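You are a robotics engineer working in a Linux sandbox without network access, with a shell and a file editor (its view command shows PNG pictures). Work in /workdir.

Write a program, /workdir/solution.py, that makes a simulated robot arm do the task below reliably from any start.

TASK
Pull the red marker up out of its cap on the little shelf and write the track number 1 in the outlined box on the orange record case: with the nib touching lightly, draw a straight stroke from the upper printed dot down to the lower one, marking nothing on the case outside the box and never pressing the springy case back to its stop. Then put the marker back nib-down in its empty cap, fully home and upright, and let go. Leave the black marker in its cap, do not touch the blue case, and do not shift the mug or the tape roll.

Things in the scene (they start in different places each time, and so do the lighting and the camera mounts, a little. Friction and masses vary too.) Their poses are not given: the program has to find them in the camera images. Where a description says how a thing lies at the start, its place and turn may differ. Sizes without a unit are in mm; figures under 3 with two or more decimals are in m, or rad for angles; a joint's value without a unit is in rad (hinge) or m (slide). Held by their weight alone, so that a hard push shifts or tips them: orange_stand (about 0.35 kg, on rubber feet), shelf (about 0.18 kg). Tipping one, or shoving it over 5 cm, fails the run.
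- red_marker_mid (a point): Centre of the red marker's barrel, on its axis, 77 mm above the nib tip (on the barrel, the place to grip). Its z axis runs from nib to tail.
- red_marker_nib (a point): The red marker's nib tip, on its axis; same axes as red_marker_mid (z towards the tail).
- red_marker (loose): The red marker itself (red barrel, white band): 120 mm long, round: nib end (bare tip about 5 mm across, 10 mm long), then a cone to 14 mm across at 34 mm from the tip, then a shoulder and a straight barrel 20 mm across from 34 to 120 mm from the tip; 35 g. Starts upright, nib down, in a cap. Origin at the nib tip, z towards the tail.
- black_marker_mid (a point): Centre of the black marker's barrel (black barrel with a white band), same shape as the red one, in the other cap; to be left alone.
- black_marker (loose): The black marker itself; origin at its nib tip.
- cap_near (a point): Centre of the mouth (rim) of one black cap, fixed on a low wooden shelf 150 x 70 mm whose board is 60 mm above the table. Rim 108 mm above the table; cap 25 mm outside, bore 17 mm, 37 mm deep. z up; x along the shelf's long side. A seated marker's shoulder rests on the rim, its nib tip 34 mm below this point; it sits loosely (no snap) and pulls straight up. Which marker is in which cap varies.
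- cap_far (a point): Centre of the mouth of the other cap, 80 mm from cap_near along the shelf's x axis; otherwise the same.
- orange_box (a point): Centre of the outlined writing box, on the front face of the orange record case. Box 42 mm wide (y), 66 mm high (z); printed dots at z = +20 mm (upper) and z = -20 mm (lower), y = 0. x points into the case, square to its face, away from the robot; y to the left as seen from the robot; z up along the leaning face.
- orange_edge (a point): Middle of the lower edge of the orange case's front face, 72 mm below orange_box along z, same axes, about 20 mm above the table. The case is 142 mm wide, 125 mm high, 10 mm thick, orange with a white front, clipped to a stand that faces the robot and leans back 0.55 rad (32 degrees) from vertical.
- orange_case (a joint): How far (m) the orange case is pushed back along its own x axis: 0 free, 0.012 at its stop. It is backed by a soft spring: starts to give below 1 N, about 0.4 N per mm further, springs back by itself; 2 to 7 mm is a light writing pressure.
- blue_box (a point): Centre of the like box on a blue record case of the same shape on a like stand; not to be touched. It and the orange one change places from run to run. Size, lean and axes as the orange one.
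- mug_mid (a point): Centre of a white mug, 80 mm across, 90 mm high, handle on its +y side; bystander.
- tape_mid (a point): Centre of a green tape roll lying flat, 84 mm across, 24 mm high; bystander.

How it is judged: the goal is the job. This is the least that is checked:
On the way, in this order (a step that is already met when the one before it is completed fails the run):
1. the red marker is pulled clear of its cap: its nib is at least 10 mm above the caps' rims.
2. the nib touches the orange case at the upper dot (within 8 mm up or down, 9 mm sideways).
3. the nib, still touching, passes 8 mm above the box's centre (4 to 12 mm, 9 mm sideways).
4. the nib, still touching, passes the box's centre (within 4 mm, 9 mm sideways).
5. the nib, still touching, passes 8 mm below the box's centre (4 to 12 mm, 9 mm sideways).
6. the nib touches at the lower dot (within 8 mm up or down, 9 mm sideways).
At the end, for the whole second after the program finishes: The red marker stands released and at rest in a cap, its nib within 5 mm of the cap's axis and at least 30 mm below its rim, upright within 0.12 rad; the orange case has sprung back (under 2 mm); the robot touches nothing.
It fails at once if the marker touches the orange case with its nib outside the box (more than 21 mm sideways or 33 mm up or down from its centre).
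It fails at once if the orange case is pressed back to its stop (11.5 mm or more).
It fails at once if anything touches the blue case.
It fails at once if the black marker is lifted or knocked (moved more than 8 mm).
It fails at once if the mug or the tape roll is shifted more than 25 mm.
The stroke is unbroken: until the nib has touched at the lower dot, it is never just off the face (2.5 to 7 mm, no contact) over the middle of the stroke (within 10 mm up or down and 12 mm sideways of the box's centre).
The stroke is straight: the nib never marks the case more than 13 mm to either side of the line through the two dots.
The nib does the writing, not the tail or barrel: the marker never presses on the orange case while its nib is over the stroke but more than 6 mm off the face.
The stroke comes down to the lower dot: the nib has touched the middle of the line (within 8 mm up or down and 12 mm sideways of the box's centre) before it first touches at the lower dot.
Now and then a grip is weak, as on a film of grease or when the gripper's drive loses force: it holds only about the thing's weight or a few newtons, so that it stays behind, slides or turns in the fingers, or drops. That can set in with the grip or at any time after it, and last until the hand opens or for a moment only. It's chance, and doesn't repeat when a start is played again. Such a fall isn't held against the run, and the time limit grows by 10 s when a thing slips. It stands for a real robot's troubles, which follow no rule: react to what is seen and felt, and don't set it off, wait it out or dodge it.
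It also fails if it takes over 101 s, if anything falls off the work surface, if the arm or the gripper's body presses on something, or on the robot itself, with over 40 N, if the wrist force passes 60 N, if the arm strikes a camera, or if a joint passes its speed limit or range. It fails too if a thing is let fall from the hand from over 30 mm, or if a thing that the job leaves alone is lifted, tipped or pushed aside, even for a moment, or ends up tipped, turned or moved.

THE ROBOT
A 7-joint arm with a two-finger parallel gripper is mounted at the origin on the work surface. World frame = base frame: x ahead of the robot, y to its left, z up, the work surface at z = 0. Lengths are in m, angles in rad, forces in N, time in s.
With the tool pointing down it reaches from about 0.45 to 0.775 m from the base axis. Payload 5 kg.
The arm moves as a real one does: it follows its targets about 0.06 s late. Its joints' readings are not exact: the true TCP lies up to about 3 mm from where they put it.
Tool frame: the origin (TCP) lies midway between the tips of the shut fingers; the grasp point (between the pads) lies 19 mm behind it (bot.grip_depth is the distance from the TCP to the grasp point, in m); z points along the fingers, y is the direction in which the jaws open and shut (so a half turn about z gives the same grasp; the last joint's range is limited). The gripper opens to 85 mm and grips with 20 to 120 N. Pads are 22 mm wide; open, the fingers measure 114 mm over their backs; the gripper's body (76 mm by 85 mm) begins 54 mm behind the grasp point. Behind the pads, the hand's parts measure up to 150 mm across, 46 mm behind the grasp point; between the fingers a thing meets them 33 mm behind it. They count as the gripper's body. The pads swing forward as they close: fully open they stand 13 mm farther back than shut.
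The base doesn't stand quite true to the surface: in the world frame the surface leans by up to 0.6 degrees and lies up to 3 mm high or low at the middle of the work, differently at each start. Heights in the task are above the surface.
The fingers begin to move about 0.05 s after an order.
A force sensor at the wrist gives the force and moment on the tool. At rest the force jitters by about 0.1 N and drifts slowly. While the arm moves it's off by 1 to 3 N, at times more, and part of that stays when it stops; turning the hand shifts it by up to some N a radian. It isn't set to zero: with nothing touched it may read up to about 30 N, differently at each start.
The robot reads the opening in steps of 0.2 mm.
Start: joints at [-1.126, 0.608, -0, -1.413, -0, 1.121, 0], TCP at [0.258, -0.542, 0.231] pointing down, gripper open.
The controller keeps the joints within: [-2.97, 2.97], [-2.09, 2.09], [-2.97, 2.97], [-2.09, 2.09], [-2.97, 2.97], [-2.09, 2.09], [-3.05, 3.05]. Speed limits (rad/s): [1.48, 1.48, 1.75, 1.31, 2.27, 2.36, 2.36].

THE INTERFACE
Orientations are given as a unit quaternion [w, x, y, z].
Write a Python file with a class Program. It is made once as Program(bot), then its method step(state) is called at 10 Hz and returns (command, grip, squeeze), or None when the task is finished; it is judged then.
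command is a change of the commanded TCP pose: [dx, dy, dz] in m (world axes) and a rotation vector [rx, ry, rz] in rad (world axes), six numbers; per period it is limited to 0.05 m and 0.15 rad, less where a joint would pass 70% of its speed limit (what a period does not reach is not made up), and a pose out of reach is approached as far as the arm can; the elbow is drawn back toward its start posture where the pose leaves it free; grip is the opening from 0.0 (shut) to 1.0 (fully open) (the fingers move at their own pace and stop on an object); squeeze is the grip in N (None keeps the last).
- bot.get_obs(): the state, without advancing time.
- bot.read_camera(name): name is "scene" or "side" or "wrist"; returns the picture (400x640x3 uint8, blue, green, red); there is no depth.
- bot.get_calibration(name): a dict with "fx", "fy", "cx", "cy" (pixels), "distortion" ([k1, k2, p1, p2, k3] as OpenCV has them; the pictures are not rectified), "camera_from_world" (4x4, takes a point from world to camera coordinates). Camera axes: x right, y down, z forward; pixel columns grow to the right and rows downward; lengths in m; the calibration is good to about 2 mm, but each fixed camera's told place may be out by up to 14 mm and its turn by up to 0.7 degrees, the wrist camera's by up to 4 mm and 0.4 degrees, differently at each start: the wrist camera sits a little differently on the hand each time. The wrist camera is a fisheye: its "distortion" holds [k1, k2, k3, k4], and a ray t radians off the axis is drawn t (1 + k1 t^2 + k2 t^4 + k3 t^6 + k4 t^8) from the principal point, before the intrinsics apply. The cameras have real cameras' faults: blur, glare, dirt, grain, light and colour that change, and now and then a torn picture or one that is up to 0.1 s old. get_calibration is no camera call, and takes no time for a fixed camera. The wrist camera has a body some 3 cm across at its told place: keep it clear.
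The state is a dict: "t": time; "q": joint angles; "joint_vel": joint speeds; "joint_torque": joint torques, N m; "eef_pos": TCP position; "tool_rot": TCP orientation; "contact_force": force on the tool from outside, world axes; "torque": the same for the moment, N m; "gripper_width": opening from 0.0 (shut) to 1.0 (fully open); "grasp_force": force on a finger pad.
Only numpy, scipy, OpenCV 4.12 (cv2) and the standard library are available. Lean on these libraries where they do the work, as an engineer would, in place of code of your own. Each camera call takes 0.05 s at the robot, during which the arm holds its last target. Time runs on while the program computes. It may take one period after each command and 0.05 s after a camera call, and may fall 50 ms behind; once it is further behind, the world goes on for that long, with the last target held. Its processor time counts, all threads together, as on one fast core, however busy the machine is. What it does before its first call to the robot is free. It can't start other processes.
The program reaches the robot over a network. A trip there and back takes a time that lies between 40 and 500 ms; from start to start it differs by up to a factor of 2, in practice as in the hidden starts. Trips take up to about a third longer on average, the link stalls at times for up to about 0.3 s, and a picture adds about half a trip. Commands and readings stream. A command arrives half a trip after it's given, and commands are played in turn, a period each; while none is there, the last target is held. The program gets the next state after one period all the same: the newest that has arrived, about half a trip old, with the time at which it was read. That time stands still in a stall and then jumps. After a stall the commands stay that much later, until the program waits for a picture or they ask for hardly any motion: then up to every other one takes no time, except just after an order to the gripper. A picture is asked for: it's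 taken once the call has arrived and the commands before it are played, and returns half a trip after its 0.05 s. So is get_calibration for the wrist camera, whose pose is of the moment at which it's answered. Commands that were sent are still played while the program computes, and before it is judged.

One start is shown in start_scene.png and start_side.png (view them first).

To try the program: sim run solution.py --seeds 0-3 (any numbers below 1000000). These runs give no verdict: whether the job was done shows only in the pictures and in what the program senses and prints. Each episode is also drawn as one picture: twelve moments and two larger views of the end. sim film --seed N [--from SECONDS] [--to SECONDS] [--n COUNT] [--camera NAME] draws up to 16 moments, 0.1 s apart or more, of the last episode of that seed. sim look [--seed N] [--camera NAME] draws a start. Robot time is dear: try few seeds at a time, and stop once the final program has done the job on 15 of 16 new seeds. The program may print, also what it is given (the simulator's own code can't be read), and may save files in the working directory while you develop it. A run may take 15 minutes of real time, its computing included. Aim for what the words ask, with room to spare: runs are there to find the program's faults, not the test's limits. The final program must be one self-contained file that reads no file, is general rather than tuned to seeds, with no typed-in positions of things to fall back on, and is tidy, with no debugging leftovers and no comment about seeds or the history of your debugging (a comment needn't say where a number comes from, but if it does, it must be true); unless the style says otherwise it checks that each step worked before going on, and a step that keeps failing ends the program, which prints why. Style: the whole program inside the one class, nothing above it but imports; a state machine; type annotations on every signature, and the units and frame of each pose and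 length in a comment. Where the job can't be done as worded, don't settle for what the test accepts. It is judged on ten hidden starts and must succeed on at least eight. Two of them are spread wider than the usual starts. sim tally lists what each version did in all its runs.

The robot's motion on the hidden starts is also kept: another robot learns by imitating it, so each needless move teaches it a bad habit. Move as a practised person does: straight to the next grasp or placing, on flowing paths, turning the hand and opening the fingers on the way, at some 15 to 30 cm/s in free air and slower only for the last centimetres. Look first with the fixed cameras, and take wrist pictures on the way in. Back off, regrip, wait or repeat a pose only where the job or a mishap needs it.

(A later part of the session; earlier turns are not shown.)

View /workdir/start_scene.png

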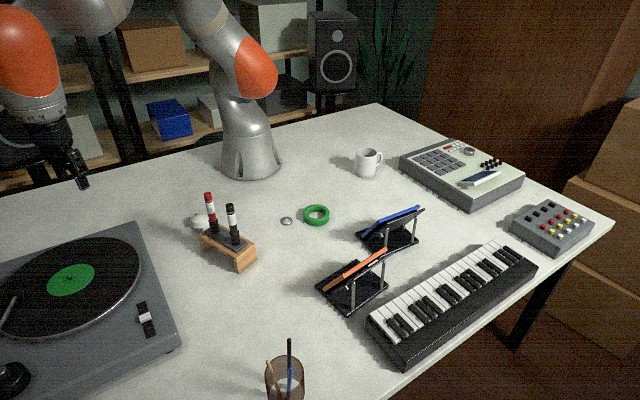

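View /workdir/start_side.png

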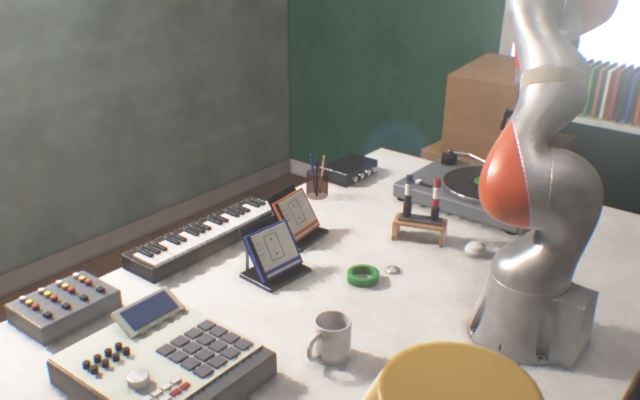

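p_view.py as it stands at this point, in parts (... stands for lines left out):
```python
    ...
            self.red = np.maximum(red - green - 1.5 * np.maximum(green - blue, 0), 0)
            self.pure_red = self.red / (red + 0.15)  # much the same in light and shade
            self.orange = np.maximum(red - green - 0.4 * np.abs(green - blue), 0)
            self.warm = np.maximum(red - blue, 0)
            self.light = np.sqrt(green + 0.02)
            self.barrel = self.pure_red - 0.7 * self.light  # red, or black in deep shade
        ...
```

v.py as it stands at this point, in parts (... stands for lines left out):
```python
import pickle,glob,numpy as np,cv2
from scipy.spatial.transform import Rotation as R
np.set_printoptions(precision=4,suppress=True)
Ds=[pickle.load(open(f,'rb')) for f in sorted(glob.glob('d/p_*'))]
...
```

```bash
cd /workdir; sim film --seed 1 --from 12 --to 16.5 --n 6 --camera wrist; cat dev.py - > dev2.py <<'E'
    def _stroke(s):
        r=yield from super()._stroke()
        yield from s._hold(1);s.tag='end';s._wrist_view();return r
E
sim run dev2.py --seeds 4-15 > o.txt; grep -vE '^    (held|standing|mount|-- .* (survey|touch|stroke|insert|release))|printed|drawn' o.txt | sed 's/peaks.*limit)//'
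```

```text
picture: /workdir/pics/part_0_1.png
seed 4: ran (25.03 s, 0.27 s of it while the program computed)
  : {'wrist_N': 5.54, 'joint_speed': 0.52}
    -- 0.0 reach
    -- 5.9 grasp
    -- 7.0 carry
    nib moved [0.1 0.3 0.3]
    case [661.5 172.   78.9] [  6.7   9.3 -12. ] 0.68 0.99
    face 0.1 zero -0.29
    stroke [2.2 2.  2.2 2.  1.9 1.8 1.9 1.6 2.  1.8 2.2 2.2 2.3 2.  2.  1.6 2.  2.1 2.  2.1] 5.7
    -- 16.2 return
    nib moved [-0.6  0.1  0.5]
    The 1 is written and the marker is back in its cap.
    d/r_39094.pkl min grip (43.778990507125854, 7.1833) max|q| [1.13, 0.84, 0.18, 1.86, 0.41, 1.3, 0.78] black [-79.9   3.  121.4]
seed 5: ran (24.32 s, 0.29 s of it while the program computed)
  : {'wrist_N': 3.99, 'joint_speed': 0.33}
    -- 0.0 reach
    -- 5.7 grasp
    -- 6.8 carry
    nib moved [ 1.   0.3 -0.1]
    case [578.5  63.   79.2] [  2.3  -8.5 -17. ] 0.76 0.96
    face 0.1 zero -0.17
    stroke [2.4 2.8 2.2 2.6 1.9 1.9 2.  2.  1.9 1.7 2.2 2.2 2.7 2.3 2.  2.  2.7 2.1 2.6 2.8] 5.1
    -- 15.8 return
    nib moved [ 0.4 -0.   0.6]
    The 1 is written and the marker is back in its cap.
    d/r_41311.pkl min grip (43.7222957611084, 7.1583) max|q| [1.13, 0.61, 0.27, 1.99, 0.2, 1.12, 0.28] black [ 81.5  -3.  123.8]
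seed 6: ran (41.27 s, 0.36 s of it while the program computed)
  : {'wrist_N': 7.03, 'joint_speed': 0.7}
    -- 0.0 reach
    -- 5.3 grasp
    -- 6.3 carry
    nib moved [-7.  -0.2  2.6]
    The marker has moved in the fingers.
    case [541.4 324.8  80.2] [ 5.8 16.  45.3] 0.76 0.99
    -- 10.8 return
    nib moved [-0.8  0.3 -2. ]
    -- 18.1 reach
    -- 20.1 grasp
    -- 21.4 carry
    nib moved [-0.  -0.3  0.9]
    case [541.6 324.7  79.9] [2.9 9.1 0.2] 0.79 0.97
    face 0.1 zero 0.45
    stroke [1.8 1.8 1.9 2.1 2.1 2.2 2.4 2.5 2.7 1.7 2.2 2.6 2.8 2.2 2.2 2.5 2.4 2.7 2.5 2.4] 5.0
    -- 31.6 return
    nib moved [-0.7  0.  -0.7]
    The 1 is written and the marker is back in its cap.
    d/r_38959.pkl min grip (0.0, 20.7) max|q| [1.13, 0.93, 0.29, 1.93, 0.61, 1.37, 1.16] black [-75.4  27.2 119.6]
seed 7: ran (22.74 s, 0.27 s of it while the program computed)
  : {'wrist_N': 4.74, 'joint_speed': 0.37}
    -- 0.0 reach
    -- 4.4 grasp
    -- 5.3 carry
    nib moved [-0.   0.2  0. ]
    case [632.4 -45.   78.9] [  7.4   5.4 -29. ] 0.83 0.99
    face 0.0 zero 0.15
    stroke [1.6 1.6 2.  2.2 1.7 2.  1.9 2.  2.  2.4 3.  2.4 2.2 2.3 2.4 2.9 2.6 2.7 2.3 2.3] 5.2
    -- 14.3 return
    nib moved [ 0.1  0.2 -0. ]
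    The 1 is written and the marker is back in its cap.
    d/r_41777.pkl min grip (43.70580732822418, 5.5417) max|q| [1.13, 0.61, 0.31, 2.02, 0.1, 1.12, 0.11] black [ 79.4 -15.6 124.2]
seed 8: ran (28.49 s, 0.2 s of it while the program computed)
  : {'wrist_N': 5.77, 'joint_speed': 0.33}
    -- 0.0 reach
    -- 5.6 grasp
    grasp: no firm grip on the barrel.
    -- 7.9 grasp
    -- 9.0 carry
    nib moved [-1.1  0.3  0.2]
    case [634.2 335.9  77.5] [ -1.1  10.6 -29.9] 0.75 0.96
    face -0.1 zero -0.12
    stroke [1.8 2.  2.1 1.7 2.3 1.9 2.4 2.1 2.  2.  2.3 2.1 2.6 2.  2.7 2.2 2.2 2.7 2.8 2.4] 5.2
    -- 18.8 return
    nib moved [-0.5  0.1  0.1]
    The 1 is written and the marker is back in its cap.
    d/r_39960.pkl min grip (43.72221887111664, 9.1583) max|q| [1.13, 0.71, 0.33, 1.87, 0.43, 1.12, 0.7] black [ 76.7 -22.6 121. ]
seed 9: ran (23.17 s, 0.24 s of it while the program computed)
  : {'wrist_N': 2.74, 'joint_speed': 0.3}
    -- 0.0 reach
    -- 4.5 grasp
    -- 5.4 carry
    nib moved [ 0.6  0.1 -0.5]
    case [608.4 -13.2  76.9] [  1.    9.8 -29.9] 0.78 1.0
    face -0.1 zero 0.05
    stroke [1.5 2.1 2.1 2.1 2.1 2.  2.1 2.3 1.7 2.2 2.  2.2 2.4 2.4 2.7 2.1 2.9 2.5 2.1 2.1] 5.2
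    -- 14.5 return
    nib moved [-0.4  0.   0.6]
    The 1 is written and the marker is back in its cap.
    d/r_42920.pkl min grip (43.760268688201904, 5.6333) max|q| [1.13, 0.61, 0.3, 1.98, 0.09, 1.16, 0.4] black [-73.5  30.4 122.5]
seed 10: ran (26.12 s, 0.23 s of it while the program computed)
  : {'wrist_N': 3.68, 'joint_speed': 0.36}
    -- 0.0 reach
    -- 4.8 grasp
    grasp: no firm grip on the barrel.
    -- 6.9 grasp
    -- 7.8 carry
    nib moved [-1.1  0.3  0.1]
    case [653.7 243.3  77.6] [10.1 13.3 12.5] 0.82 1.0
    face -0.3 zero 0.17
    stroke [2.  2.1 1.8 2.  2.  1.8 1.9 1.5 2.1 2.1 1.9 1.9 2.1 2.1 1.9 2.3 2.5 1.9 1.9 2.3] 5.7
    -- 17.1 return
    nib moved [-1.3  0.1  0.6]
    The 1 is written and the marker is back in its cap.
    d/r_41753.pkl min grip (43.736268281936646, 8.0167) max|q| [1.13, 0.69, 0.27, 1.82, 0.51, 1.16, 0.96] black [-79.3  -5.2 122.5]
seed 11: ran (24.6 s, 0.28 s of it while the program computed)
  : {'wrist_N': 3.77, 'joint_speed': 0.4}
    -- 0.0 reach
    -- 5.4 grasp
    -- 6.4 carry
    nib moved [-0.6  0.1 -0.1]
    case [553.  200.   73.5] [ 0.6  6.7 30. ] 0.83 0.97
    face 0.1 zero -0.24
    stroke [1.3 2.1 1.9 2.  2.  2.2 2.1 2.  2.5 2.2 2.2 2.3 2.5 2.8 2.5 2.2 2.4 2.8 2.2 2.4] 5.2
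    -- 15.6 return
    nib moved [-0.6  0.   0.8]
    The 1 is written and the marker is back in its cap.
    d/r_41867.pkl min grip (43.773162961006165, 6.825) max|q| [1.13, 0.61, 0.33, 2.01, 0.57, 1.12, 1.06] black [-77.3  -9.7 126. ]
seed 12: ran (24.3 s, 0.23 s of it while the program computed)
  : {'wrist_N': 3.68, 'joint_speed': 0.35}
    -- 0.0 reach
    -- 5.2 grasp
    -- 6.4 carry
    nib moved [0.2 0.3 0.2]
    case [661.8 -42.8  81.1] [ 0.7 -3.3 17.6] 0.75 0.97
    face 0.5 zero 0.09
    stroke [1.8 1.9 2.  2.3 2.1 2.1 2.4 2.8 2.3 2.2 2.8 2.4 3.  2.6 2.3 2.4 2.3 1.9 2.4 2. ] 4.9
    -- 15.5 return
    nib moved [ 0.7 -0.   0.7]
    The 1 is written and the marker is back in its cap.
    d/r_44459.pkl min grip (43.73834252357483, 6.5833) max|q| [1.13, 0.61, 0.25, 1.93, 0.15, 1.12, 0.09] black [ 76.5 -22.  120.2]
seed 13: ran (22.31 s, 0.28 s of it while the program computed)
  : {'wrist_N': 6.78, 'joint_speed': 0.45}
    -- 0.0 reach
    -- 4.7 grasp
    -- 5.6 carry
    nib moved [0.5 0.1 0.7]
    case [646.   19.4  77.1] [  3.8   9.9 -19.6] 0.8 1.0
    face -0.6 zero -0.01
    stroke [2.3 2.3 2.2 2.5 2.1 1.9 2.1 2.4 2.  2.2 2.4 1.7 2.2 2.3 2.6 2.8 2.5 2.1 2.4 2.1] 4.9
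    -- 14.2 return
    nib moved [0.5 0.1 0.8]
    The 1 is written and the marker is back in its cap.
    d/r_40238.pkl min grip (43.76955807209015, 5.775) max|q| [1.13, 0.73, 0.21, 2.0, 0.17, 1.21, 0.16] black [ 77.9 -27.3 124.4]
seed 14: ran (23.23 s, 0.23 s of it while the program computed)
  : {'wrist_N': 3.98, 'joint_speed': 0.37}
    -- 0.0 reach
    -- 5.5 grasp
    -- 6.5 carry
    nib moved [1.5 0.1 0.8]
    case [615.4 -43.   77.5] [ 0.4  3.  10.4] 0.83 0.95
    face -1.8 zero -0.02
    stroke [1.4 2.2 2.1 2.1 2.2 2.1 1.9 2.7 2.3 2.2 2.5 2.1 2.2 2.4 2.5 2.5 2.3 2.9 2.6 2.9] 5.0
    -- 14.8 return
    nib moved [0.6 0.  0.7]
    The 1 is written and the marker is back in its cap.
    d/r_41350.pkl min grip (43.72032165527344, 6.9333) max|q| [1.13, 0.61, 0.31, 1.99, 0.17, 1.12, 0.59] black [ 80.6   7.7 122. ]
seed 15: ran (23.28 s, 0.25 s of it while the program computed)
  : {'wrist_N': 6.79, 'joint_speed': 0.39}
    -- 0.0 reach
    -- 4.5 grasp
    -- 5.4 carry
    nib moved [-0.5  0.   0.9]
    case [616.1 248.3  83.1] [  5.1  12.5 -31.9] 0.79 0.9
    face -0.5 zero -0.09
    stroke [1.6 2.3 2.1 2.4 2.7 2.5 2.2 2.3 1.7 1.5 1.8 2.1 2.7 2.3 2.1 2.5 1.9 2.1 2.  2. ] 5.4
    -- 14.5 return
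    nib moved [-0.3 -0.   0.6]
    The 1 is written and the marker is back in its cap.
    d/r_41531.pkl min grip (43.82918179035187, 5.5667) max|q| [1.13, 0.67, 0.27, 1.86, 0.56, 1.18, 1.04] black [-81.   -2.6 120.5]
12 run
```

```bash
cd /workdir; cat > t7.py <<'E'
from full import *
import pickle,glob,io,contextlib
np.set_printoptions(precision=1,suppress=True,linewidth=170)
class B: grip_depth=.019
P=Program(B)
def load(p,lens):
    for k,v in p[2].items():setattr(P,k,v.copy())
    return P.View(p[1],lens,P.tool@P.mount)
if __name__=='__main__':
  T=[]
  for f in sorted(glob.glob('d/r_*')):
    log,pics,lens,fx=pickle.load(open(f,'rb'))
    for p in pics:
        if p[0] in('carry','end'):
            v=load(p,lens)
            with contextlib.redirect_stdout(io.StringIO()):
                if p[0]=='carry':C=P._see_case(v)
            x=np.arange(.004,.024,.0001);G=np.array([[(a,y,.053) for a in x] for y in np.linspace(-.05,.05,21)])
            e=x[ndimage.gaussian_filter1d(v.sample(v.warm,P._apply(C,G)).mean(0),8,order=1).argmin()]
            if p[0]=='carry':e0=e
            else: print(f,'pressed',round((e-e0)*1e3,1));T.append(cv2.resize(p[1][140:290,275:380],None,fx=3,fy=3,interpolation=2))
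    if '38959' in f:
        S=[cv2.resize(p[1][160:310,275:380],None,fx=3,fy=3,interpolation=2) for p in pics[1:7]]
    if f[4:9] in('38959','39960','41753'):print([(l[0][0],round(l[1]['t'],1),round(l[1]['grasp_force'],1),round(l[1]['gripper_width'],2)) for l in log if 5<l[1]['t']<11][::2])
  cv2.imwrite('m.png',np.vstack([np.hstack(T[:6]),np.hstack(T[6:12]),np.hstack(S)]))
E
python3 t7.py
```

View /workdir/m.png

View /workdir/pics/part_0_1.png

```text
d/r_38959.pkl pressed 5.9
[('r', 5.1, 0.0, 0.56), ('g', 5.3, 0.0, 0.55), ('g', 5.5, 0.0, 0.55), ('c', 5.7, 0.0, 0.55), ('c', 6.5, 43.8, 0.22), ('c', 6.7, 43.9, 0.22), ('c', 6.9, 5.5, 0.23), ('c', 7.1, 5.1, 0.23), ('c', 7.3, 5.1, 0.23), ('c', 7.5, 5.1, 0.23), ('c', 7.7, 5.1, 0.23), ('c', 7.8, 5.1, 0.23), ('c', 8.1, 5.1, 0.23), ('c', 8.3, 5.1, 0.23), ('c', 8.5, 5.1, 0.23), ('c', 8.6, 5.1, 0.23), ('c', 8.9, 5.1, 0.23), ('c', 9.1, 5.1, 0.23), ('c', 9.3, 5.1, 0.23), ('c', 9.5, 5.1, 0.23), ('c', 9.7, 5.1, 0.23), ('c', 9.9, 44.6, 0.22), ('c', 10.1, 44.6, 0.22), ('r', 11.0, 44.6, 0.22)]
d/r_39094.pkl pressed 4.3
d/r_39960.pkl pressed 4.5
[('r', 5.1, 0.0, 1.0), ('r', 5.3, 0.0, 0.8), ('r', 5.5, 0.0, 0.55), ('g', 5.7, 0.0, 0.55), ('g', 5.9, 0.0, 0.55), ('g', 6.8, 1.2, 0.23), ('g', 7.0, 1.2, 0.23), ('g', 7.2, 1.2, 0.23), ('g', 7.4, 1.2, 0.23), ('g', 7.6, 1.2, 0.23), ('g', 7.8, 0.1, 0.23), ('g', 8.0, 0.0, 0.55), ('g', 8.2, 0.0, 0.55), ('c', 9.1, 43.7, 0.22), ('c', 9.3, 43.7, 0.22), ('c', 9.5, 43.9, 0.22), ('c', 9.7, 43.9, 0.22), ('c', 9.9, 43.9, 0.22), ('c', 10.1, 43.9, 0.22), ('c', 10.3, 43.8, 0.22), ('c', 10.5, 43.9, 0.22), ('c', 10.7, 43.9, 0.22), ('c', 10.9, 43.9, 0.22)]
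d/r_40238.pkl pressed 3.1
d/r_41311.pkl pressed 5.0
d/r_41350.pkl pressed 4.0
d/r_41531.pkl pressed 6.4
d/r_41753.pkl pressed 5.1
[('g', 5.0, 0.0, 0.55), ('g', 5.3, 0.0, 0.51), ('g', 6.0, 2.5, 0.23), ('g', 6.2, 2.5, 0.23), ('g', 6.4, 2.5, 0.23), ('g', 6.6, 2.5, 0.23), ('g', 6.8, 0.0, 0.27), ('g', 7.0, 0.0, 0.55), ('g', 7.2, 0.0, 0.55), ('c', 7.9, 43.7, 0.22), ('c', 8.1, 43.7, 0.22), ('c', 8.3, 43.9, 0.22), ('c', 8.5, 43.9, 0.22), ('c', 8.7, 43.9, 0.22), ('c', 8.9, 43.9, 0.22), ('c', 9.1, 43.9, 0.22), ('c', 9.3, 43.9, 0.22), ('c', 9.5, 43.9, 0.22), ('c', 9.7, 43.9, 0.22), ('c', 9.9, 43.9, 0.22), ('c', 10.1, 43.9, 0.22), ('c', 10.3, 43.9, 0.22), ('c', 10.5, 43.9, 0.22), ('c', 10.7, 43.9, 0.22), ('c', 10.9, 43.9, 0.22)]
d/r_41777.pkl pressed 5.1
d/r_41867.pkl pressed 4.3
d/r_42920.pkl pressed 3.5
d/r_44459.pkl pressed 5.2
```

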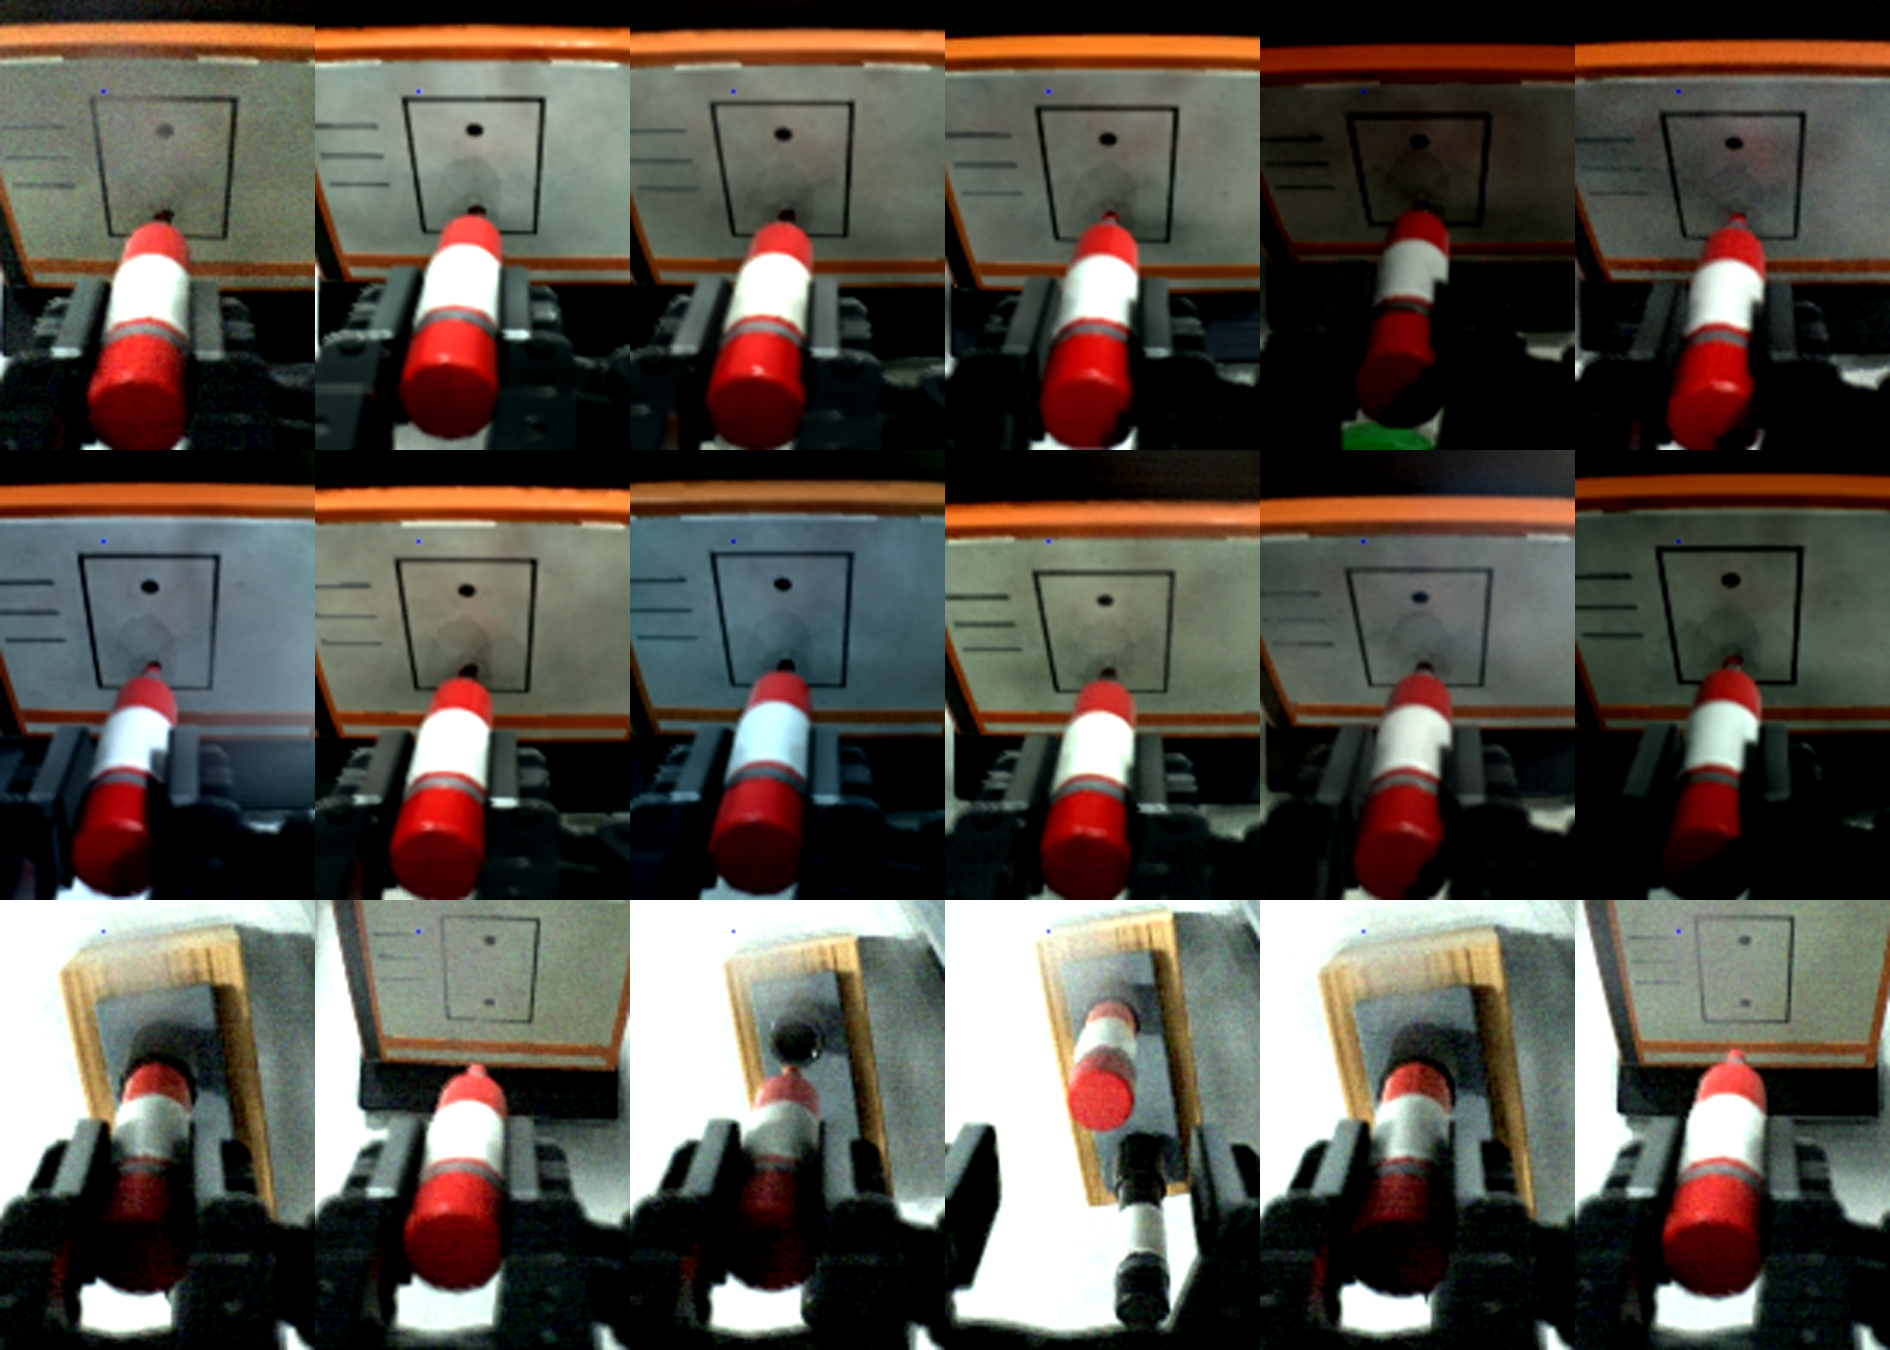

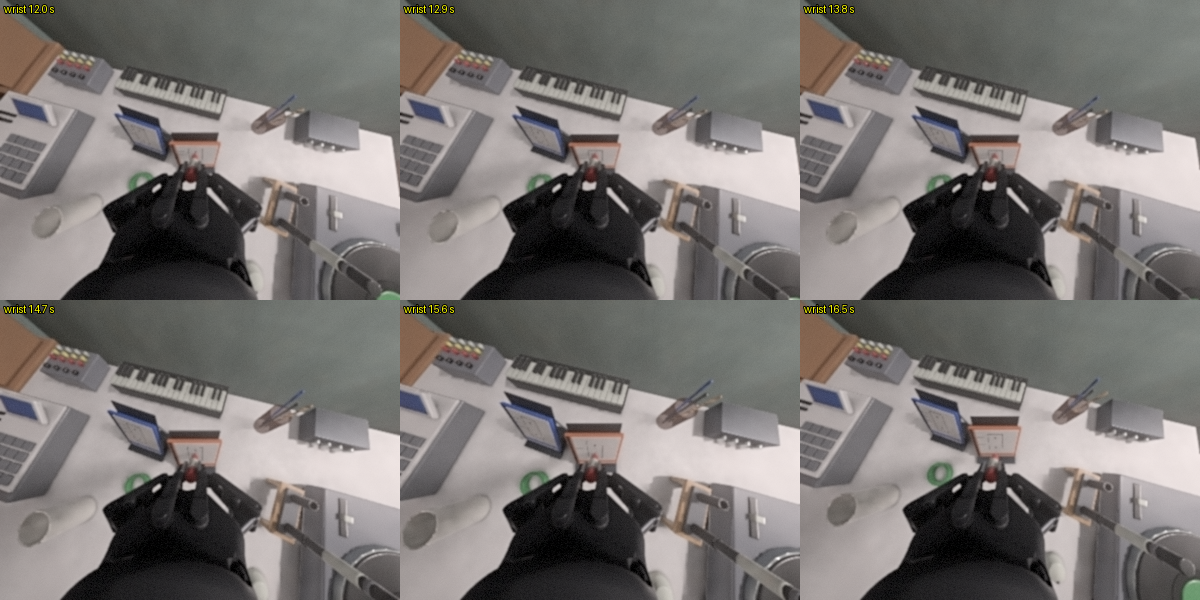

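```bash
cd /workdir; cat > ed.py <<'E'
def sub(f,a,b):
    s=open(f).read();assert a in s,a;open(f,'w').write(s.replace(a,b))
def rep(f,a,b,t):
    s=open(f).read();i=s.index(a);j=s.index(b,i);open(f,'w').write(s[:i]+t+s[j:])
M,V,H,W='p_main.py','p_vis.py','p_head.py','p_view.py'
E
python3 - <<'E'
from ed import *
sub(W,'''            self.warm =''','''            self.blue = np.maximum(blue - np.maximum(red, green), 0)
            self.warm =''')
sub(H,'0.6, 400.0','0.5, 400.0')
sub(H,'''    WRIST_LENGTH = 0.30
''','''    LINK_LENGTH = 0.41  # mean of upper arm and forearm
    WRIST_LENGTH = 0.30
''')
sub(H,'''    TURN_LENGTH''','''    ELBOW_SPEED = 0.7  # rad/s
    TURN_LENGTH''')
sub(H,'from scipy.spatial.t','from scipy.spatial.distance import cdist\nfrom scipy.spatial.t')
# ---- vision
sub(V,'''_spot_case(self, views: list) -> Optional[np.ndarray]:
        """Rough pose (m, world) of the orange case,''','''_spot_case(self, views: list, colour: str) -> Optional[np.ndarray]:
        """Rough pose (m, world) of the "orange" or "blue" case,''')
sub(V,'''            ridges = cv2.GaussianBlur(view.orange, (0, 0), 1.2) - cv2.GaussianBlur(view.orange, (0, 0), 6)
''','''            channel = getattr(view, colour)
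            ridges = cv2.GaussianBlur(channel, (0, 0), 1.2) - cv2.GaussianBlur(channel, (0, 0), 6)
''')
rep(V,'    def _see_black','    def _see_held','''    def _see_shelf(self, view: View, seat: np.ndarray) -> np.ndarray:
        """Pose (m, world) at seat (m, world) whose x axis runs along the shelf to the black marker."""
        border = [(x, y, -0.014) for x in np.linspace(-0.03, 0.11, 12) for y in (-0.03, 0.03)]  # m, in that pose
        tail = [(self.CAP_SPACING, 0, self.TAIL[1])]
        poses = [self._marker_pose(seat, yaw, 0) for yaw in np.arange(0, 2 * np.pi, 0.1)]
        return max(poses, key=lambda pose: view.sample(view.warm, self._apply(pose, [border])).mean()
                   - 0.3 * view.sample(view.light, self._apply(pose, [tail])).mean())

    def _lying(self, rows: np.ndarray) -> tuple[np.ndarray, np.ndarray]:
        """Nib tips (m, world) and axes of level markers from rows of tail-end place (m, world) and nib heading."""
        axes = -np.column_stack([np.cos(rows[:, 3]), np.sin(rows[:, 3]), np.zeros(len(rows))])
        return rows[:, :3] - np.mean(self.TAIL) * axes, axes

    def _spot_lying(self, view: View) -> tuple[float, np.ndarray]:
        """Score and row (see _lying) of the best match for the red marker lying on the surface."""
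        redness = self._plan_view(view, view.red, self.BARREL_RADIUS)
        cells = np.column_stack(np.unravel_index(np.argsort(redness, None)[-400:], redness.shape))
        guesses = np.array([(*place, self.BARREL_RADIUS, heading) for heading in np.arange(0, 2 * np.pi, 0.1)
                            for place in np.array(self.AREA)[:, 0] + self.CELL * cells])
        nibs, axes = self._lying(guesses)
        lower = view.sample(view.red, (nibs + axes * (self.SHOULDER + self.BAND[0]) / 2)[None])[0]
        guesses = guesses[np.argsort(lower)[-1500:]]
        scores = self._marker_scores(view, *self._lying(guesses))
        print("lying", round(scores.max(), 2), guesses[scores.argmax()] * 1e3)  #DBG
        return float(scores.max()), guesses[scores.argmax()]

    def _see_lying(self, view: View) -> Optional[np.ndarray]:
        """Refined row (see _lying) of the lying marker."""
        score, guess = self._spot_lying(view)
        guess[2] += self._surface_height(guess[:3])
        row, share = self._fit_marker(view, self._lying, guess, [0.01, 0.01, 0.001, 0.2], True)
        print("   fit", row * 1e3, round(share, 2))  #DBG
        return row if score > 0.15 and share > 0.45 else None

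''')
sub(V,'''        return self._pose(in_tool(fitted[None])[0][0], Rotation.from_euler("YX", [fitted[3], np.pi]).as_matrix())
''','''        (nib,), (axis,) = place(fitted[None])
        return self._held_pose(nib, axis)
''')
sub(V,'seated: bool = False','just_gripped: bool = False');sub(V,'if seated else','if just_gripped else');sub(V,'not seated','not just_gripped')
# ---- main
sub(M,'''        self.black = np.zeros(3)  # black marker's tail, m, world
''','''        self.shelf = np.eye(4)  # pose at the seat with x towards the black marker, m, world
        self.blue: Optional[np.ndarray] = None  # blue case's pose, m, world; looked for after a drop
        self.fallen = np.zeros(4)  # dropped marker's tail end, m, world, and its nib's heading, rad
        self.stride = np.zeros(3)  # last commanded change of position, m, world
''')
sub(M,'"search": self._search}','"search": self._search, "pick_up": self._pick_up}')
sub(M,'self._spot_case(views)','self._spot_case(views, "orange")')
rep(M,'    def _grasp(','    def _touch','''    def _grasp(self) -> State:
        """Closes on the standing barrel; the close-up picture also sharpens where its seat is."""
        if not (yield from self._close(self.seat, np.array([0.0, 0.0, 1.0]))):
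            return "reach"
        self.seat = (self.tool @ self.held)[:3, 3]
        return "carry"

    def _carry(self) -> State:
        """Pulls the marker out, takes it in front of the case and pictures both."""
        self.tilt = min(np.linspace(0.45, 0, 10), key=lambda tilt: self._overreach(
            *(self._writing_pose(*place, tilt) for place in (self.FRONT, self.LIFT_OFF))))
        front = self._writing_pose(*self.FRONT)
        for command in self._move(*self._over(self.tool, front, 0.08, 0.08), (front, self.TRAVEL, 0)):
            yield command
            if not self._firm():
                print("carry: the grip has weakened.")
                yield from self._brake()
                return "return"
        self.case = yield from self._look(self._locate_case, "the box or the held marker can't be made out")
        return "touch" if self._firm() and not self.slipped else "return"

''')
sub(M,'''            if felt and abs(goal''','''            if not self._firm() or (not felt and min(depths[-5:]) > goal - 0.0003):
                break
            if felt and abs(goal''')
sub(M,'''            if not felt and len(depths) > 5 and min(depths[-5:]) > goal - 0.0003:
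                break
''','')
sub(M,"depths, forces = [-1.0], [rest]","depths, forces = [self.FRONT[0]], [rest]")
rep(M,'''        print("touch: the case's''','    def _stroke','''        print("touch: no steady pressure on the case.")
        yield from self._move((self._writing_pose(-0.010, self.DOT + 0.008), self.INSERT, 0.005),
                              (self._writing_pose(*self.FRONT), self.NEAR, 0))
        self.case = yield from self._look(self._locate_case, "the box or the held marker can't be made out")
        if self.slipped or not self._firm():
            return "return"
        self.case[:3, 3] += 0.003 * self.case[:3, 0]  # m: the marker held, so the face lies deeper than it looks
        return "touch"

''')
sub(M,'depth += 0.06 *','depth += 0.04 *');sub(M,'self.PRESS - 0.0015, self.PRESS + 0.0015','self.PRESS - 0.001, self.PRESS + 0.001')
rep(M,'    def _return','    # ------------------------------------------------------------------ sensing','''    def _return(self) -> State:
        """Lifts the nib off the case, if it is there, and takes the marker back over its cap."""
        hover = self._raised(self._seat_pose(), 0.080)
        start, waypoints = self.tool, []
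        if np.linalg.norm((start @ self.held - self.case)[:3, 3]) < 0.03:
            start = self._writing_pose(*self.LIFT_OFF)
            waypoints.append((start, self.NEAR, 0.02))
        if np.linalg.norm((start - hover)[:2, 3]) > 0.02:
            waypoints += self._over(start, hover, 0.07, 0.05)
        yield from self._move(*waypoints, (hover, self.TRAVEL, 0))
        return "insert"

    def _insert(self) -> State:
        """Checks how the marker lies in the fingers and lowers it into the cap."""
        seen = yield from self._look(self._locate_held, "the held marker can't be made out")
        # The arm is stiff, so it stops a gap (m) short of the rim and the marker settles when let go.
        gap = 0.003 if self.slipped else 0.001 + max((seen - self.held)[2, 3], 0)
        home = self._raised(self._seat_pose(), gap)
        above = self._raised(home, 0.070)
        if np.abs(home[:3, :3] - self.tool[:3, :3]).max() > 0.1:
            yield from self._move((self._raised(above, 0.03), self.NEAR, 0.03), (above, self.NEAR, 0))
            return "insert"
        rest = self.state["contact_force"][2]
        for command in self._move((self._raised(home, 0.042), self.NEAR, 0.005),
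                                  (home, self.WRITE if self.slipped else self.INSERT, 0)):
            yield command
            if self.state["contact_force"][2] - rest > 12:
                print("insert: the marker is blocked.")
                yield from self._move((above, self.NEAR, 0))
                return "insert"
        return "release"

    def _release(self) -> State:
        """Lets go, draws the hand off the marker and checks that it stands home."""
        yield from self._hold(1)
        yield from self._open()
        waypoints = [(self._raised(self.tool, self.LOOK_RISE), self.TRAVEL, 0.01)]
        if self.slipped:
            waypoints.append((self._raised(self._grasp_pose(), self.LOOK_RISE), self.TRAVEL, 0))
        yield from self._move(*waypoints)
        if not self.written:
            return "reach"
        return "done" if (yield from self._stands_home()) else "search"

    def _search(self) -> State:
        """Finds a lost marker: still in its cap, or lying on the surface."""
        yield from self._brake()
        if np.linalg.norm(self.tool[:2, 3] - self.seat[:2]) < 0.12 and (yield from self._stands_home()):
            self.grip = self.AJAR
            return "done" if self.written else "reach"
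        self.grip = self.AJAR
        yield from self._move((self._raised(self.tool, max(self.CLEAR_HEIGHT - self.tool[2, 3], 0)), self.TRAVEL, 0))
        yield from self._hold(2)
        views = self._fixed_views()
        if self.blue is None:
            self.blue = self._spot_case(views, "blue")
        score, self.fallen = max(map(self._spot_lying, [*views, self._wrist_view()]), key=lambda found: found[0])
        if score > 0.15:
            return "pick_up"
        print("search: the marker is not in the pictures.")
        yield from self._move((self._raised(self._grasp_pose(), 0.15), self.TRAVEL, 0))
        return "search"

    def _pick_up(self) -> State:
        """Takes the lying marker with a leaning hand, so that it can be stood up in its cap."""
        for rise in (0.10, 0.06, 0.06, 0.06, 0.06, 0.06):  # m above the grasp
            above = self._raised(self._pick_pose(), rise)
            far = np.abs(above - self.tool)[:3, :3].max() > 0.3 or np.linalg.norm((above - self.tool)[:2, 3]) > 0.05
            waypoints = [(self._raised(pose, max(self.CLEAR_HEIGHT - pose[2, 3], 0)), self.TRAVEL, 0.05)
                         for pose in (self.tool, above) if far]
            yield from self._move(*waypoints, (above, self.TRAVEL, 0))
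            before = self.fallen
            self.fallen = yield from self._look(self._see_lying, "the fallen marker can't be made out")
            if not far and np.linalg.norm((self.fallen - before)[:2]) < 0.004:
                break
        else:
            raise self.Failure("the fallen marker doesn't come to rest")
        grasp = self._pick_pose()
        yield from self._move((self._raised(grasp, 0.03), self.NEAR, 0.01), (grasp, self.INSERT, 0))
        if not (yield from self._close(*np.vstack(self._lying(self.fallen[None])))):
            return "search"
        self.slipped = True
        return "return"

''')
sub(H,'    LOOK_RISE =','''    CLEAR_HEIGHT = 0.25  # m, world z of the TCP when the empty hand crosses the scene
    LOOK_RISE =''')
sub(M,'''    def _fixed_views''','''    def _firm(self) -> bool:
        return self._on_barrel() and self.state["grasp_force"] > self.SQUEEZE / 2

    def _surface_height(self, place: np.ndarray) -> float:
        """World z (m) of the surface at place (m, world), from the heights found for the seat and the box."""
        marks = np.array([self.seat, self.case[:3, 3]])
        offsets = marks[:, 2] - [self.RIM_HEIGHT - self.SHOULDER, self.BOX_HEIGHT]
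        bias = 0.003  # m by which the wrist camera's fits put things too low
        return bias + float(np.average(offsets, weights=1 / np.linalg.norm(marks - place, axis=1)))

    def _fixed_views''')
rep(M,'    def _locate_seat','    def _locate_held','''    def _stands_home(self) -> Generator[np.ndarray, None, bool]:
        for _ in range(2):
            yield from self._hold(2)
            nib = self._see_standing(self._wrist_view(), self.seat)
            if nib is not None and np.linalg.norm(nib - self.seat) < 0.005:
                return True
        return False

    def _locate_seat(self, view: View) -> Optional[np.ndarray]:
        """Seated nib tip (m, world); with the fingers wide open, their pads first correct the camera's mount."""
        shift = self._fit_mount(view) if self.state["gripper_width"] > 0.99 else None
        print("mount", shift if shift is None else shift * 1e3)  #DBG
        if shift is not None:
            self.mount[:3, 3] -= shift
            view.pose = self.tool @ self.mount
        seat = self._see_standing(view, self.seat)
        if seat is not None:
            self.shelf = self._see_shelf(view, seat)
        return seat

''')
sub(M,"[:3, 3]) > 0.003:","[:3, 3]) > 0.0035:")
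rep(M,'    def _overreach','    def _grasp_pose','''    def _held_pose(self, nib: np.ndarray, axis: np.ndarray) -> np.ndarray:
        """Pose (m, tool frame) of a marker between the pads, from its nib tip (m, world) and axis (world)."""
        x, _, z = -axis @ self.tool[:3, :3]
        axes = Rotation.from_euler("YX", [np.arctan2(x, z), np.pi]).as_matrix()
        return self._pose(self._apply(np.linalg.inv(self.tool), nib), axes)

    def _spans(self, tools: np.ndarray) -> np.ndarray:
        """Distances (m) from the shoulder to the wrist centre for a stack of poses."""
        return np.linalg.norm(tools[:, :3] @ [0, 0, -self.WRIST_LENGTH, 1] - self.SHOULDER_JOINT, axis=1)

    def _overreach(self, *tools: np.ndarray) -> float:
        """How far (m) the wrist centre leaves the arm's easy reach in the worst of the poses."""
        spans = self._spans(np.array(tools))
        return max(self.REACH[0] - spans.min(), spans.max() - self.REACH[1], 0.0)

    def _clearance(self, tool: np.ndarray) -> float:
        """Rough gap (m) between the hand behind its pads and the shelf, the black marker and the cases."""
        # Balls (x, y, z, radius; m, tool frame) round the knuckles, the body, the camera and the wrist.
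        balls = np.array([(0, 0.04, -0.07, 0.025), (0, -0.04, -0.07, 0.025), (0, 0, -0.11, 0.048),
                          (*self.mount[:3, 3], 0.03), (0, 0, -0.17, 0.055), (0, 0, -0.23, 0.065), (0, 0, -0.30, 0.085)])
        shelf = np.mgrid[-0.035:0.115:7j, -0.035:0.035:3j, -0.06:-0.014:3j].reshape(3, -1).T  # m, shelf frame
        black = np.linspace([self.CAP_SPACING, 0, 0], [self.CAP_SPACING, 0, 0.125], 6)
        stand = np.mgrid[0:0.05:3j, -0.075:0.075:7j, -0.08:0.07:7j].reshape(3, -1).T  # m, case frame
        points = [self._apply(self.shelf, np.vstack([shelf, black]))]
        points += [self._apply(case, stand) for case in (self.case, self.blue) if case is not None]
        return float((cdist(np.vstack(points), self._apply(tool, balls[:, :3])) - balls[:, 3]).min())

    def _trouble(self, tool: np.ndarray) -> float:
        """Shortfall (m) in reach and clearance of a pose that the hand comes straight down to."""
        return self._overreach(tool, self._raised(tool, 0.14)) + max(0.025 - self._clearance(tool), 0)

    def _pick_pose(self) -> np.ndarray:
        """On the middle of the lying barrel, the fingers leaning towards the nib and just off the surface."""
        (nib,), (axis,) = self._lying(self.fallen[None])
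        middle = np.append((nib + 0.075 * axis)[:2], self._surface_height(nib) + 0.025)  # m, world: the grasp point
        heading, sign = self.fallen[3], 1
        if axis[:2] @ self._unit(middle[:2]) > 0.8:  # the last joint can't bring the camera to the nib's side
            heading, sign = heading + np.pi, -1
        pose = min((self._hand_pose(middle, heading, sign * tilt) for tilt in (0.6, 0.45, 0.3)), key=self._trouble)
        print("pick", round(self._clearance(pose), 3), round(self._overreach(pose), 3), sign, round(np.arccos(-pose[2, 2]), 2))  #DBG
        if self._clearance(pose) < 0 or self._overreach(pose) > 0.015:
            raise self.Failure("the fallen marker lies where the hand can't get at it")
        return pose

''')
rep(M,'    def _seat_pose','    def _over(','''    def _seat_pose(self) -> np.ndarray:
        """Puts the held marker home; a leaning hand is turned round it to where it has reach and room."""
        bearing = np.arctan2(self.seat[1], self.seat[0])
        turns = np.linspace(-2.4, 2.4, 25) if abs(self.held[0, 2]) > 0.25 else [0.0]
        options = []
        for turn in turns:
            pose = self._marker_pose(self.seat, bearing + turn, 0) @ np.linalg.inv(self.held)
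            inwards = max(-pose[:2, 2] @ self._unit(self.seat[:2]) - 0.2, 0)  # bends the wrist towards its limit
            options.append((self._trouble(pose) + 0.1 * inwards + 0.002 * abs(turn), pose))
        return min(options, key=lambda option: option[0])[1]

''')
sub(M,'''        self.tool = target
''','''        self.tool, self.stride = target, command[:3]
''')
sub(M,'''    def _wait(''','''    def _brake(self) -> Motion:
        """Runs out of a motion that was broken off."""
        while np.linalg.norm(self.stride) > 0.004:
            yield self._command(self._pose(self.tool[:3, 3] + self.stride / 2, self.tool[:3, :3]))

    def _wait(''')
sub(M,'''    def _open(''','''    def _close(self, nib: np.ndarray, axis: np.ndarray) -> Generator[np.ndarray, None, bool]:
        """Grips the marker with this nib tip (m, world) and axis, and notes how it lies in the fingers."""
        for _ in range(3):
            self.grip = 0.0
            yield from self._hold(4)
            self.held = self._held_pose(nib, axis)
            seen = self._see_held(self._wrist_view(), just_gripped=True)
            yield from self._wait(self._on_barrel, 6)
            if (yield from self._wait(self._firm, 2)):
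                self.held = self.held if seen is None else seen
                self.holding, self.slipped = True, False
                return True
            missed = not self._on_barrel()
            print("The fingers missed the barrel." if missed else "The grip is weak.")
            yield from self._open()
            if missed:
                break
        return False

    def _open(''')
sub(M,'''        # Slow down for bends, then''','''        def poses(points: np.ndarray) -> np.ndarray:
            turns = Rotation.from_euler("ZYX", points[:, 3:] / self.TURN_LENGTH).as_matrix() * [1, -1, -1]
            return np.array([self._pose(point[:3], axes) for point, axes in zip(points, turns)])

        # Slow down for bends and for the elbow, then''')
sub(M,'''        speeds[-1] = final''','''        elbow = 2 * np.arccos(np.minimum(self._spans(poses(path)) / (2 * self.LINK_LENGTH), 0.99))
        speeds[1:] = np.minimum(speeds[1:], self.ELBOW_SPEED * lengths / (np.abs(np.diff(elbow)) + 1e-9))
        speeds[-1] = final''')
s=open(M).read();i=s.index('        for point in make_interp')
open(M,'w').write(s[:i]+'''        for pose in poses(make_interp_spline(distances, path, k=1)(CubicHermiteSpline(times, distances, speeds)(ticks))):
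            yield self._command(pose)

''')
sub('p_dev.py',",'black',(s.black-s.seat)*1e3","")
E
sh mk.sh; cat > drop_tail.py <<'E'
_Q=Program
class Program(_Q):
    n=0
    def step(s,st):
        r=super().step(st)
        k=int(s.seat[0]*1e5)
        if r and s.tag==('carry','return')[k%2] and s.n<100:
            s.n+=1
            if s.n>10+k%7: r=(r[0],.3,r[2]);s.m=getattr(s,'m',0)+1
            if getattr(s,'m',0)>=3:s.n=100
        return r
E
cat dev.py drop_tail.py > dev2.py; sim run dev2.py --seeds 16-21 > o.txt; grep -vE '^    (stroke|face|case|mount|-- .* (survey|touch|stroke))|printed' o.txt | sed 's/peaks.*limit)//'
```

```text
seed 16: ran (19.75 s, 0.55 s of it while the program computed)
  : {'wrist_N': 3.03, 'joint_speed': 0.52}
    -- 0.0 reach
    standing [ 571.9 -182.4   73.8] 0.57 0.93
    -- 5.1 grasp
    held [ 0. -0. 96. -0.] [ 0.2 -0.1 94.5  1.8] 0.91
    -- 5.9 carry
    held [ 0.2 -0.1 94.5  1.8] [ 0.1  0.  94.5  1.9] 0.91
    nib moved [-0.1  0.1  0. ]
    -- 13.1 return
    return: the marker has left the fingers.
    -- 14.9 search
    standing [ 566.1 -176.9   75.4] 0.08 0.39
    standing [ 566.3 -174.6   75.4] 0.08 0.36
    lying 0.41 [410. -60.  10.   0.]
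    lying 0.29 [426. -96.  10.   0.]
    lying 0.73 [398. -72.  10. 100.]
    -- 18.2 pick_up
    pick 0.104 0.065 1 0.3
    Stopped in 'pick_up': the fallen marker lies where the hand can't get at it.
    d/r_40876.pkl min grip (0.0, 14.525) max|q| [1.13, 0.71, 0.19, 2.03, 0.14, 1.19, 0.17]
seed 17: ran (23.96 s, 0.64 s of it while the program computed)
  : {'wrist_N': 5.53, 'joint_speed': 0.37}
    -- 0.0 reach
    standing [ 408.3 -319.1   72.9] 0.55 0.86
    -- 4.6 grasp
    held [ 0. -0. 96. -0.] [-1.5 -0.1 99.8 -3.4] 0.68
    -- 5.6 carry
    held [-1.5 -0.1 99.8 -3.4] [ -1.4  -0.  100.2  -5.5] 0.95
    nib moved [-0.   0.1  0.4]
    -- 14.8 return
    return: the marker has left the fingers.
    -- 16.9 search
    lying 0.42 [ 302.  128.   10. 3200.]
    lying 0.27 [ 306.  112.   10. 3200.]
    lying 0.36 [ 610.  336.   10. 3100.]
    -- 19.3 pick_up
    pick 0.163 0.0 -1 0.6
    lying 0.86 [234. 120.  10. 100.]
       fit [236.  120.6  11.5  96.4] 0.61
    pick 0.271 0.198 1 0.3
    Stopped in 'pick_up': the fallen marker lies where the hand can't get at it.
    d/r_40746.pkl min grip (0.0, 16.55) max|q| [1.13, 0.62, 0.38, 2.0, 0.64, 1.41, 1.11]
seed 18: ran (23.32 s, 0.47 s of it while the program computed)
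  : {'wrist_N': 6.14, 'joint_speed': 0.35}
    -- 0.0 reach
    standing [ 516.7 -174.8   73.6] 0.73 0.93
    -- 5.5 grasp
    held [ 0. -0. 96. -0.] [-0.6  0.  97.   4. ] 0.93
    The grip is weak.
    held [ 0.  0. 96. -0.] [-0.6  0.1 96.9  0.7] 0.93
    -- 8.1 carry
    held [-0.6  0.1 96.9  0.7] [-0.5  0.3 96.8  9. ] 0.82
    nib moved [ 1.   0.2 -0.2]
    -- 15.6 return
    -- 18.0 insert
    insert: the marker has left the fingers.
    -- 18.0 search
    standing [ 499.1 -120.9   72.7] 0.21 0.41
    standing [ 499.1 -120.4   72.6] 0.19 0.36
    lying 0.42 [ 434.  -68.   10. 6100.]
    lying 0.19 [ 474.  -56.   10. 2900.]
    lying 0.83 [ 422.  -72.   10. 6100.]
    -- 21.7 pick_up
    pick 0.028 0.043 1 0.3
    Stopped in 'pick_up': the fallen marker lies where the hand can't get at it.
    d/r_42389.pkl min grip (0.0, 17.5917) max|q| [1.13, 0.61, 0.2, 2.02, 0.37, 1.13, 0.58]
seed 19: ran (45.01 s, 0.78 s of it while the program computed)
  : {'wrist_N': 9.67, 'joint_speed': 0.53}
    -- 0.0 reach
    standing [ 588.2 -231.2   73.1] 0.67 0.91
    -- 5.0 grasp
    held [ 0. -0. 96. -0.] [-1.5  0.  99.6  3. ] 0.86
    -- 5.8 carry
    carry: the grip has weakened.
    -- 7.9 return
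    return: the marker has left the fingers.
    -- 8.1 search
    lying 0.47 [454. -16.  10.   0.]
    lying 0.33 [490. -20.  10.   0.]
    lying 0.5 [470. -20.  10.   0.]
    -- 10.3 pick_up
    pick 0.062 0.001 1 0.3
    lying 0.94 [470. -20.  10.   0.]
       fit [468.7 -21.5  10.9   7.8] 0.95
    pick 0.064 0.002 1 0.3
    lying 0.9 [470. -20.  10.   0.]
       fit [468.1 -21.6  10.3   6.7] 0.89
    pick 0.064 0.003 1 0.3
    held [ -16.    -0.    75.  1270.8] [ -17.     0.2   76.1 1268.1] 0.5
    The grip is weak.
    held [ -16.1   -0.    74.9 1270.6] [ -16.6    0.4   76.2 1267.8] 0.5
    -- 17.1 return
    -- 21.2 insert
    held [ -16.6    0.4   76.2 1267.8] [ -17.2    0.5   77.1 1177.8] 0.5
        [ -20.6    0.4   70.2 1367.8] [ -22.6    0.3   71.3 1369.3] 0.43
        [ -24.6    0.4   68.2 1367.8] [ -23.     0.3   71.1 1375.1] 0.45
        [ -16.6    0.4   72.2 1367.8] [ -17.1    0.5   77.2 1175.1] 0.5
        [-24.6   0.4  88.2 867.8] [-28.1   0.1  85.3 976.8] 0.27
        [-20.6   0.4  90.2 767.8] [-25.1   0.3  85.  959.4] 0.32
    nib moved [-3.1  0.   6.8]
    The marker has moved in the fingers.
    -- 24.3 release
    -- 27.8 reach
    standing [ 586.9 -233.9   69.1] 0.69 0.91
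    -- 29.4 grasp
    held [ 0. -0. 96. -0.] [-0.3  0.1 95.6  5.8] 0.89
    -- 30.2 carry
    held [-0.3  0.1 95.6  5.8] [-0.1 -0.  95.5 20.5] 0.89
    nib moved [ 1.6 -0.1 -0.1]
    -- 37.5 return
    -- 39.7 insert
    held [-0.3  0.1 95.6  5.8] [-0.5  0.1 95.6 18.8] 0.93
    nib moved [1.1 0.  0.1]
    -- 41.7 release
    standing [ 587.1 -234.3   69. ] 0.64 0.91
    The 1 is written and the marker is back in its cap.
    d/r_41316.pkl min grip (0.0, 7.6917) max|q| [1.13, 1.3, 0.43, 2.06, 0.84, 1.92, 1.0]
seed 20: ran (42.1 s, 0.78 s of it while the program computed)
  : {'wrist_N': 7.02, 'joint_speed': 0.59}
    -- 0.0 reach
    standing [ 480.6 -168.2   72.9] 0.7 0.93
    -- 5.6 grasp
    held [ 0.  0. 96. -0.] [-0.1 -0.1 96.3  2.3] 0.86
    -- 6.6 carry
    held [-0.1 -0.1 96.3  2.3] [ 0.6  0.1 95.4  4.9] 0.89
    nib moved [ 1.   0.2 -0.9]
    -- 14.1 return
    -- 16.3 insert
    insert: the marker has left the fingers.
    -- 17.1 search
    standing [ 466.4 -162.    72.7] 0.14 0.3
    standing [ 466.3 -161.8   72.7] 0.14 0.3
    lying 0.43 [ 350. -220.   10. 3300.]
    lying 0.32 [ 366. -228.   10. 3300.]
    lying 0.54 [ 342. -216.   10. 3300.]
    -- 21.1 pick_up
    pick 0.03 0.0 1 0.6
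    lying 0.78 [ 342. -216.   10. 3300.]
       fit [ 341.5 -215.3   11.8 3287.4] 0.77
    pick 0.031 0.0 1 0.6
    lying 0.66 [ 342. -216.   10. 3300.]
       fit [ 341.4 -215.8   11.8 3282.1] 0.66
    pick 0.031 0.0 1 0.6
    held [-15.2   0.   75.  970.8] [-17.1  -0.1  76.5 970.6] 0.48
    -- 29.3 return
    -- 32.9 insert
    held [-17.1  -0.1  76.5 970.6] [-17.1  -0.3  77.6 903.4] 0.5
        [-21.1  -0.1  86.5 670.6] [-19.1  -1.   85.1 716.7] 0.3
        [-25.1  -0.1  84.5 820.6] [-24.3  -0.9  80.4 911.6] 0.32
        [-25.1  -0.1  92.5 620.6] [-23.5  -1.2  85.9 757.5] 0.3
        [-17.1  -0.1  86.5 620.6] [-15.6  -0.8  84.2 684.2] 0.3
        [-21.1  -0.1  92.5 520.6] [-20.6  -0.9  85.7 723.3] 0.25
    nib moved [-3.1 -0.2  4.1]
    The marker has moved in the fingers.
    -- 36.2 release
    standing [ 480.4 -168.9   71.8] 0.65 0.93
    The 1 is written and the marker is back in its cap.
    d/r_42101.pkl min grip (0.0, 16.0667) max|q| [1.13, 0.92, 0.41, 1.99, 0.66, 1.51, 2.72]
seed 21: ran (21.74 s, 0.44 s of it while the program computed)
  : {'wrist_N': 3.29, 'joint_speed': 0.34}
    -- 0.0 reach
    standing [ 424.8 -367.6   73.4] 0.5 0.91
    -- 4.9 grasp
    held [-0. -0. 96. -0.] [ 0.3  0.1 94.7 -7. ] 0.77
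    -- 6.0 carry
    held [ 0.3  0.1 94.7 -7. ] [ 0.7  0.  94.4 -0.4] 0.91
    nib moved [ 1.  -0.  -0.3]
    -- 15.3 return
    return: the marker has left the fingers.
    -- 17.3 search
    lying 0.26 [ 402.   84.   10. 3400.]
    lying 0.13 [330.  72.  10. 200.]
    lying 0.36 [ 666.  192.   10. 6000.]
    -- 20.1 pick_up
    pick -0.009 0.0 1 0.6
    Stopped in 'pick_up': the fallen marker lies where the hand can't get at it.
    d/r_39796.pkl min grip (0.0, 16.9167) max|q| [1.13, 0.72, 0.23, 1.84, 0.48, 1.13, 0.84]
seed 16 drawn, picture: /workdir/pics/film_38_16.png
seed 17 drawn, picture: /workdir/pics/film_38_17.png
seed 18 drawn, picture: /workdir/pics/film_38_18.png
seed 19 drawn, picture: /workdir/pics/film_38_19.png
seed 20 drawn, picture: /workdir/pics/film_38_20.png
seed 21 drawn, picture: /workdir/pics/film_38_21.png
6 run
```

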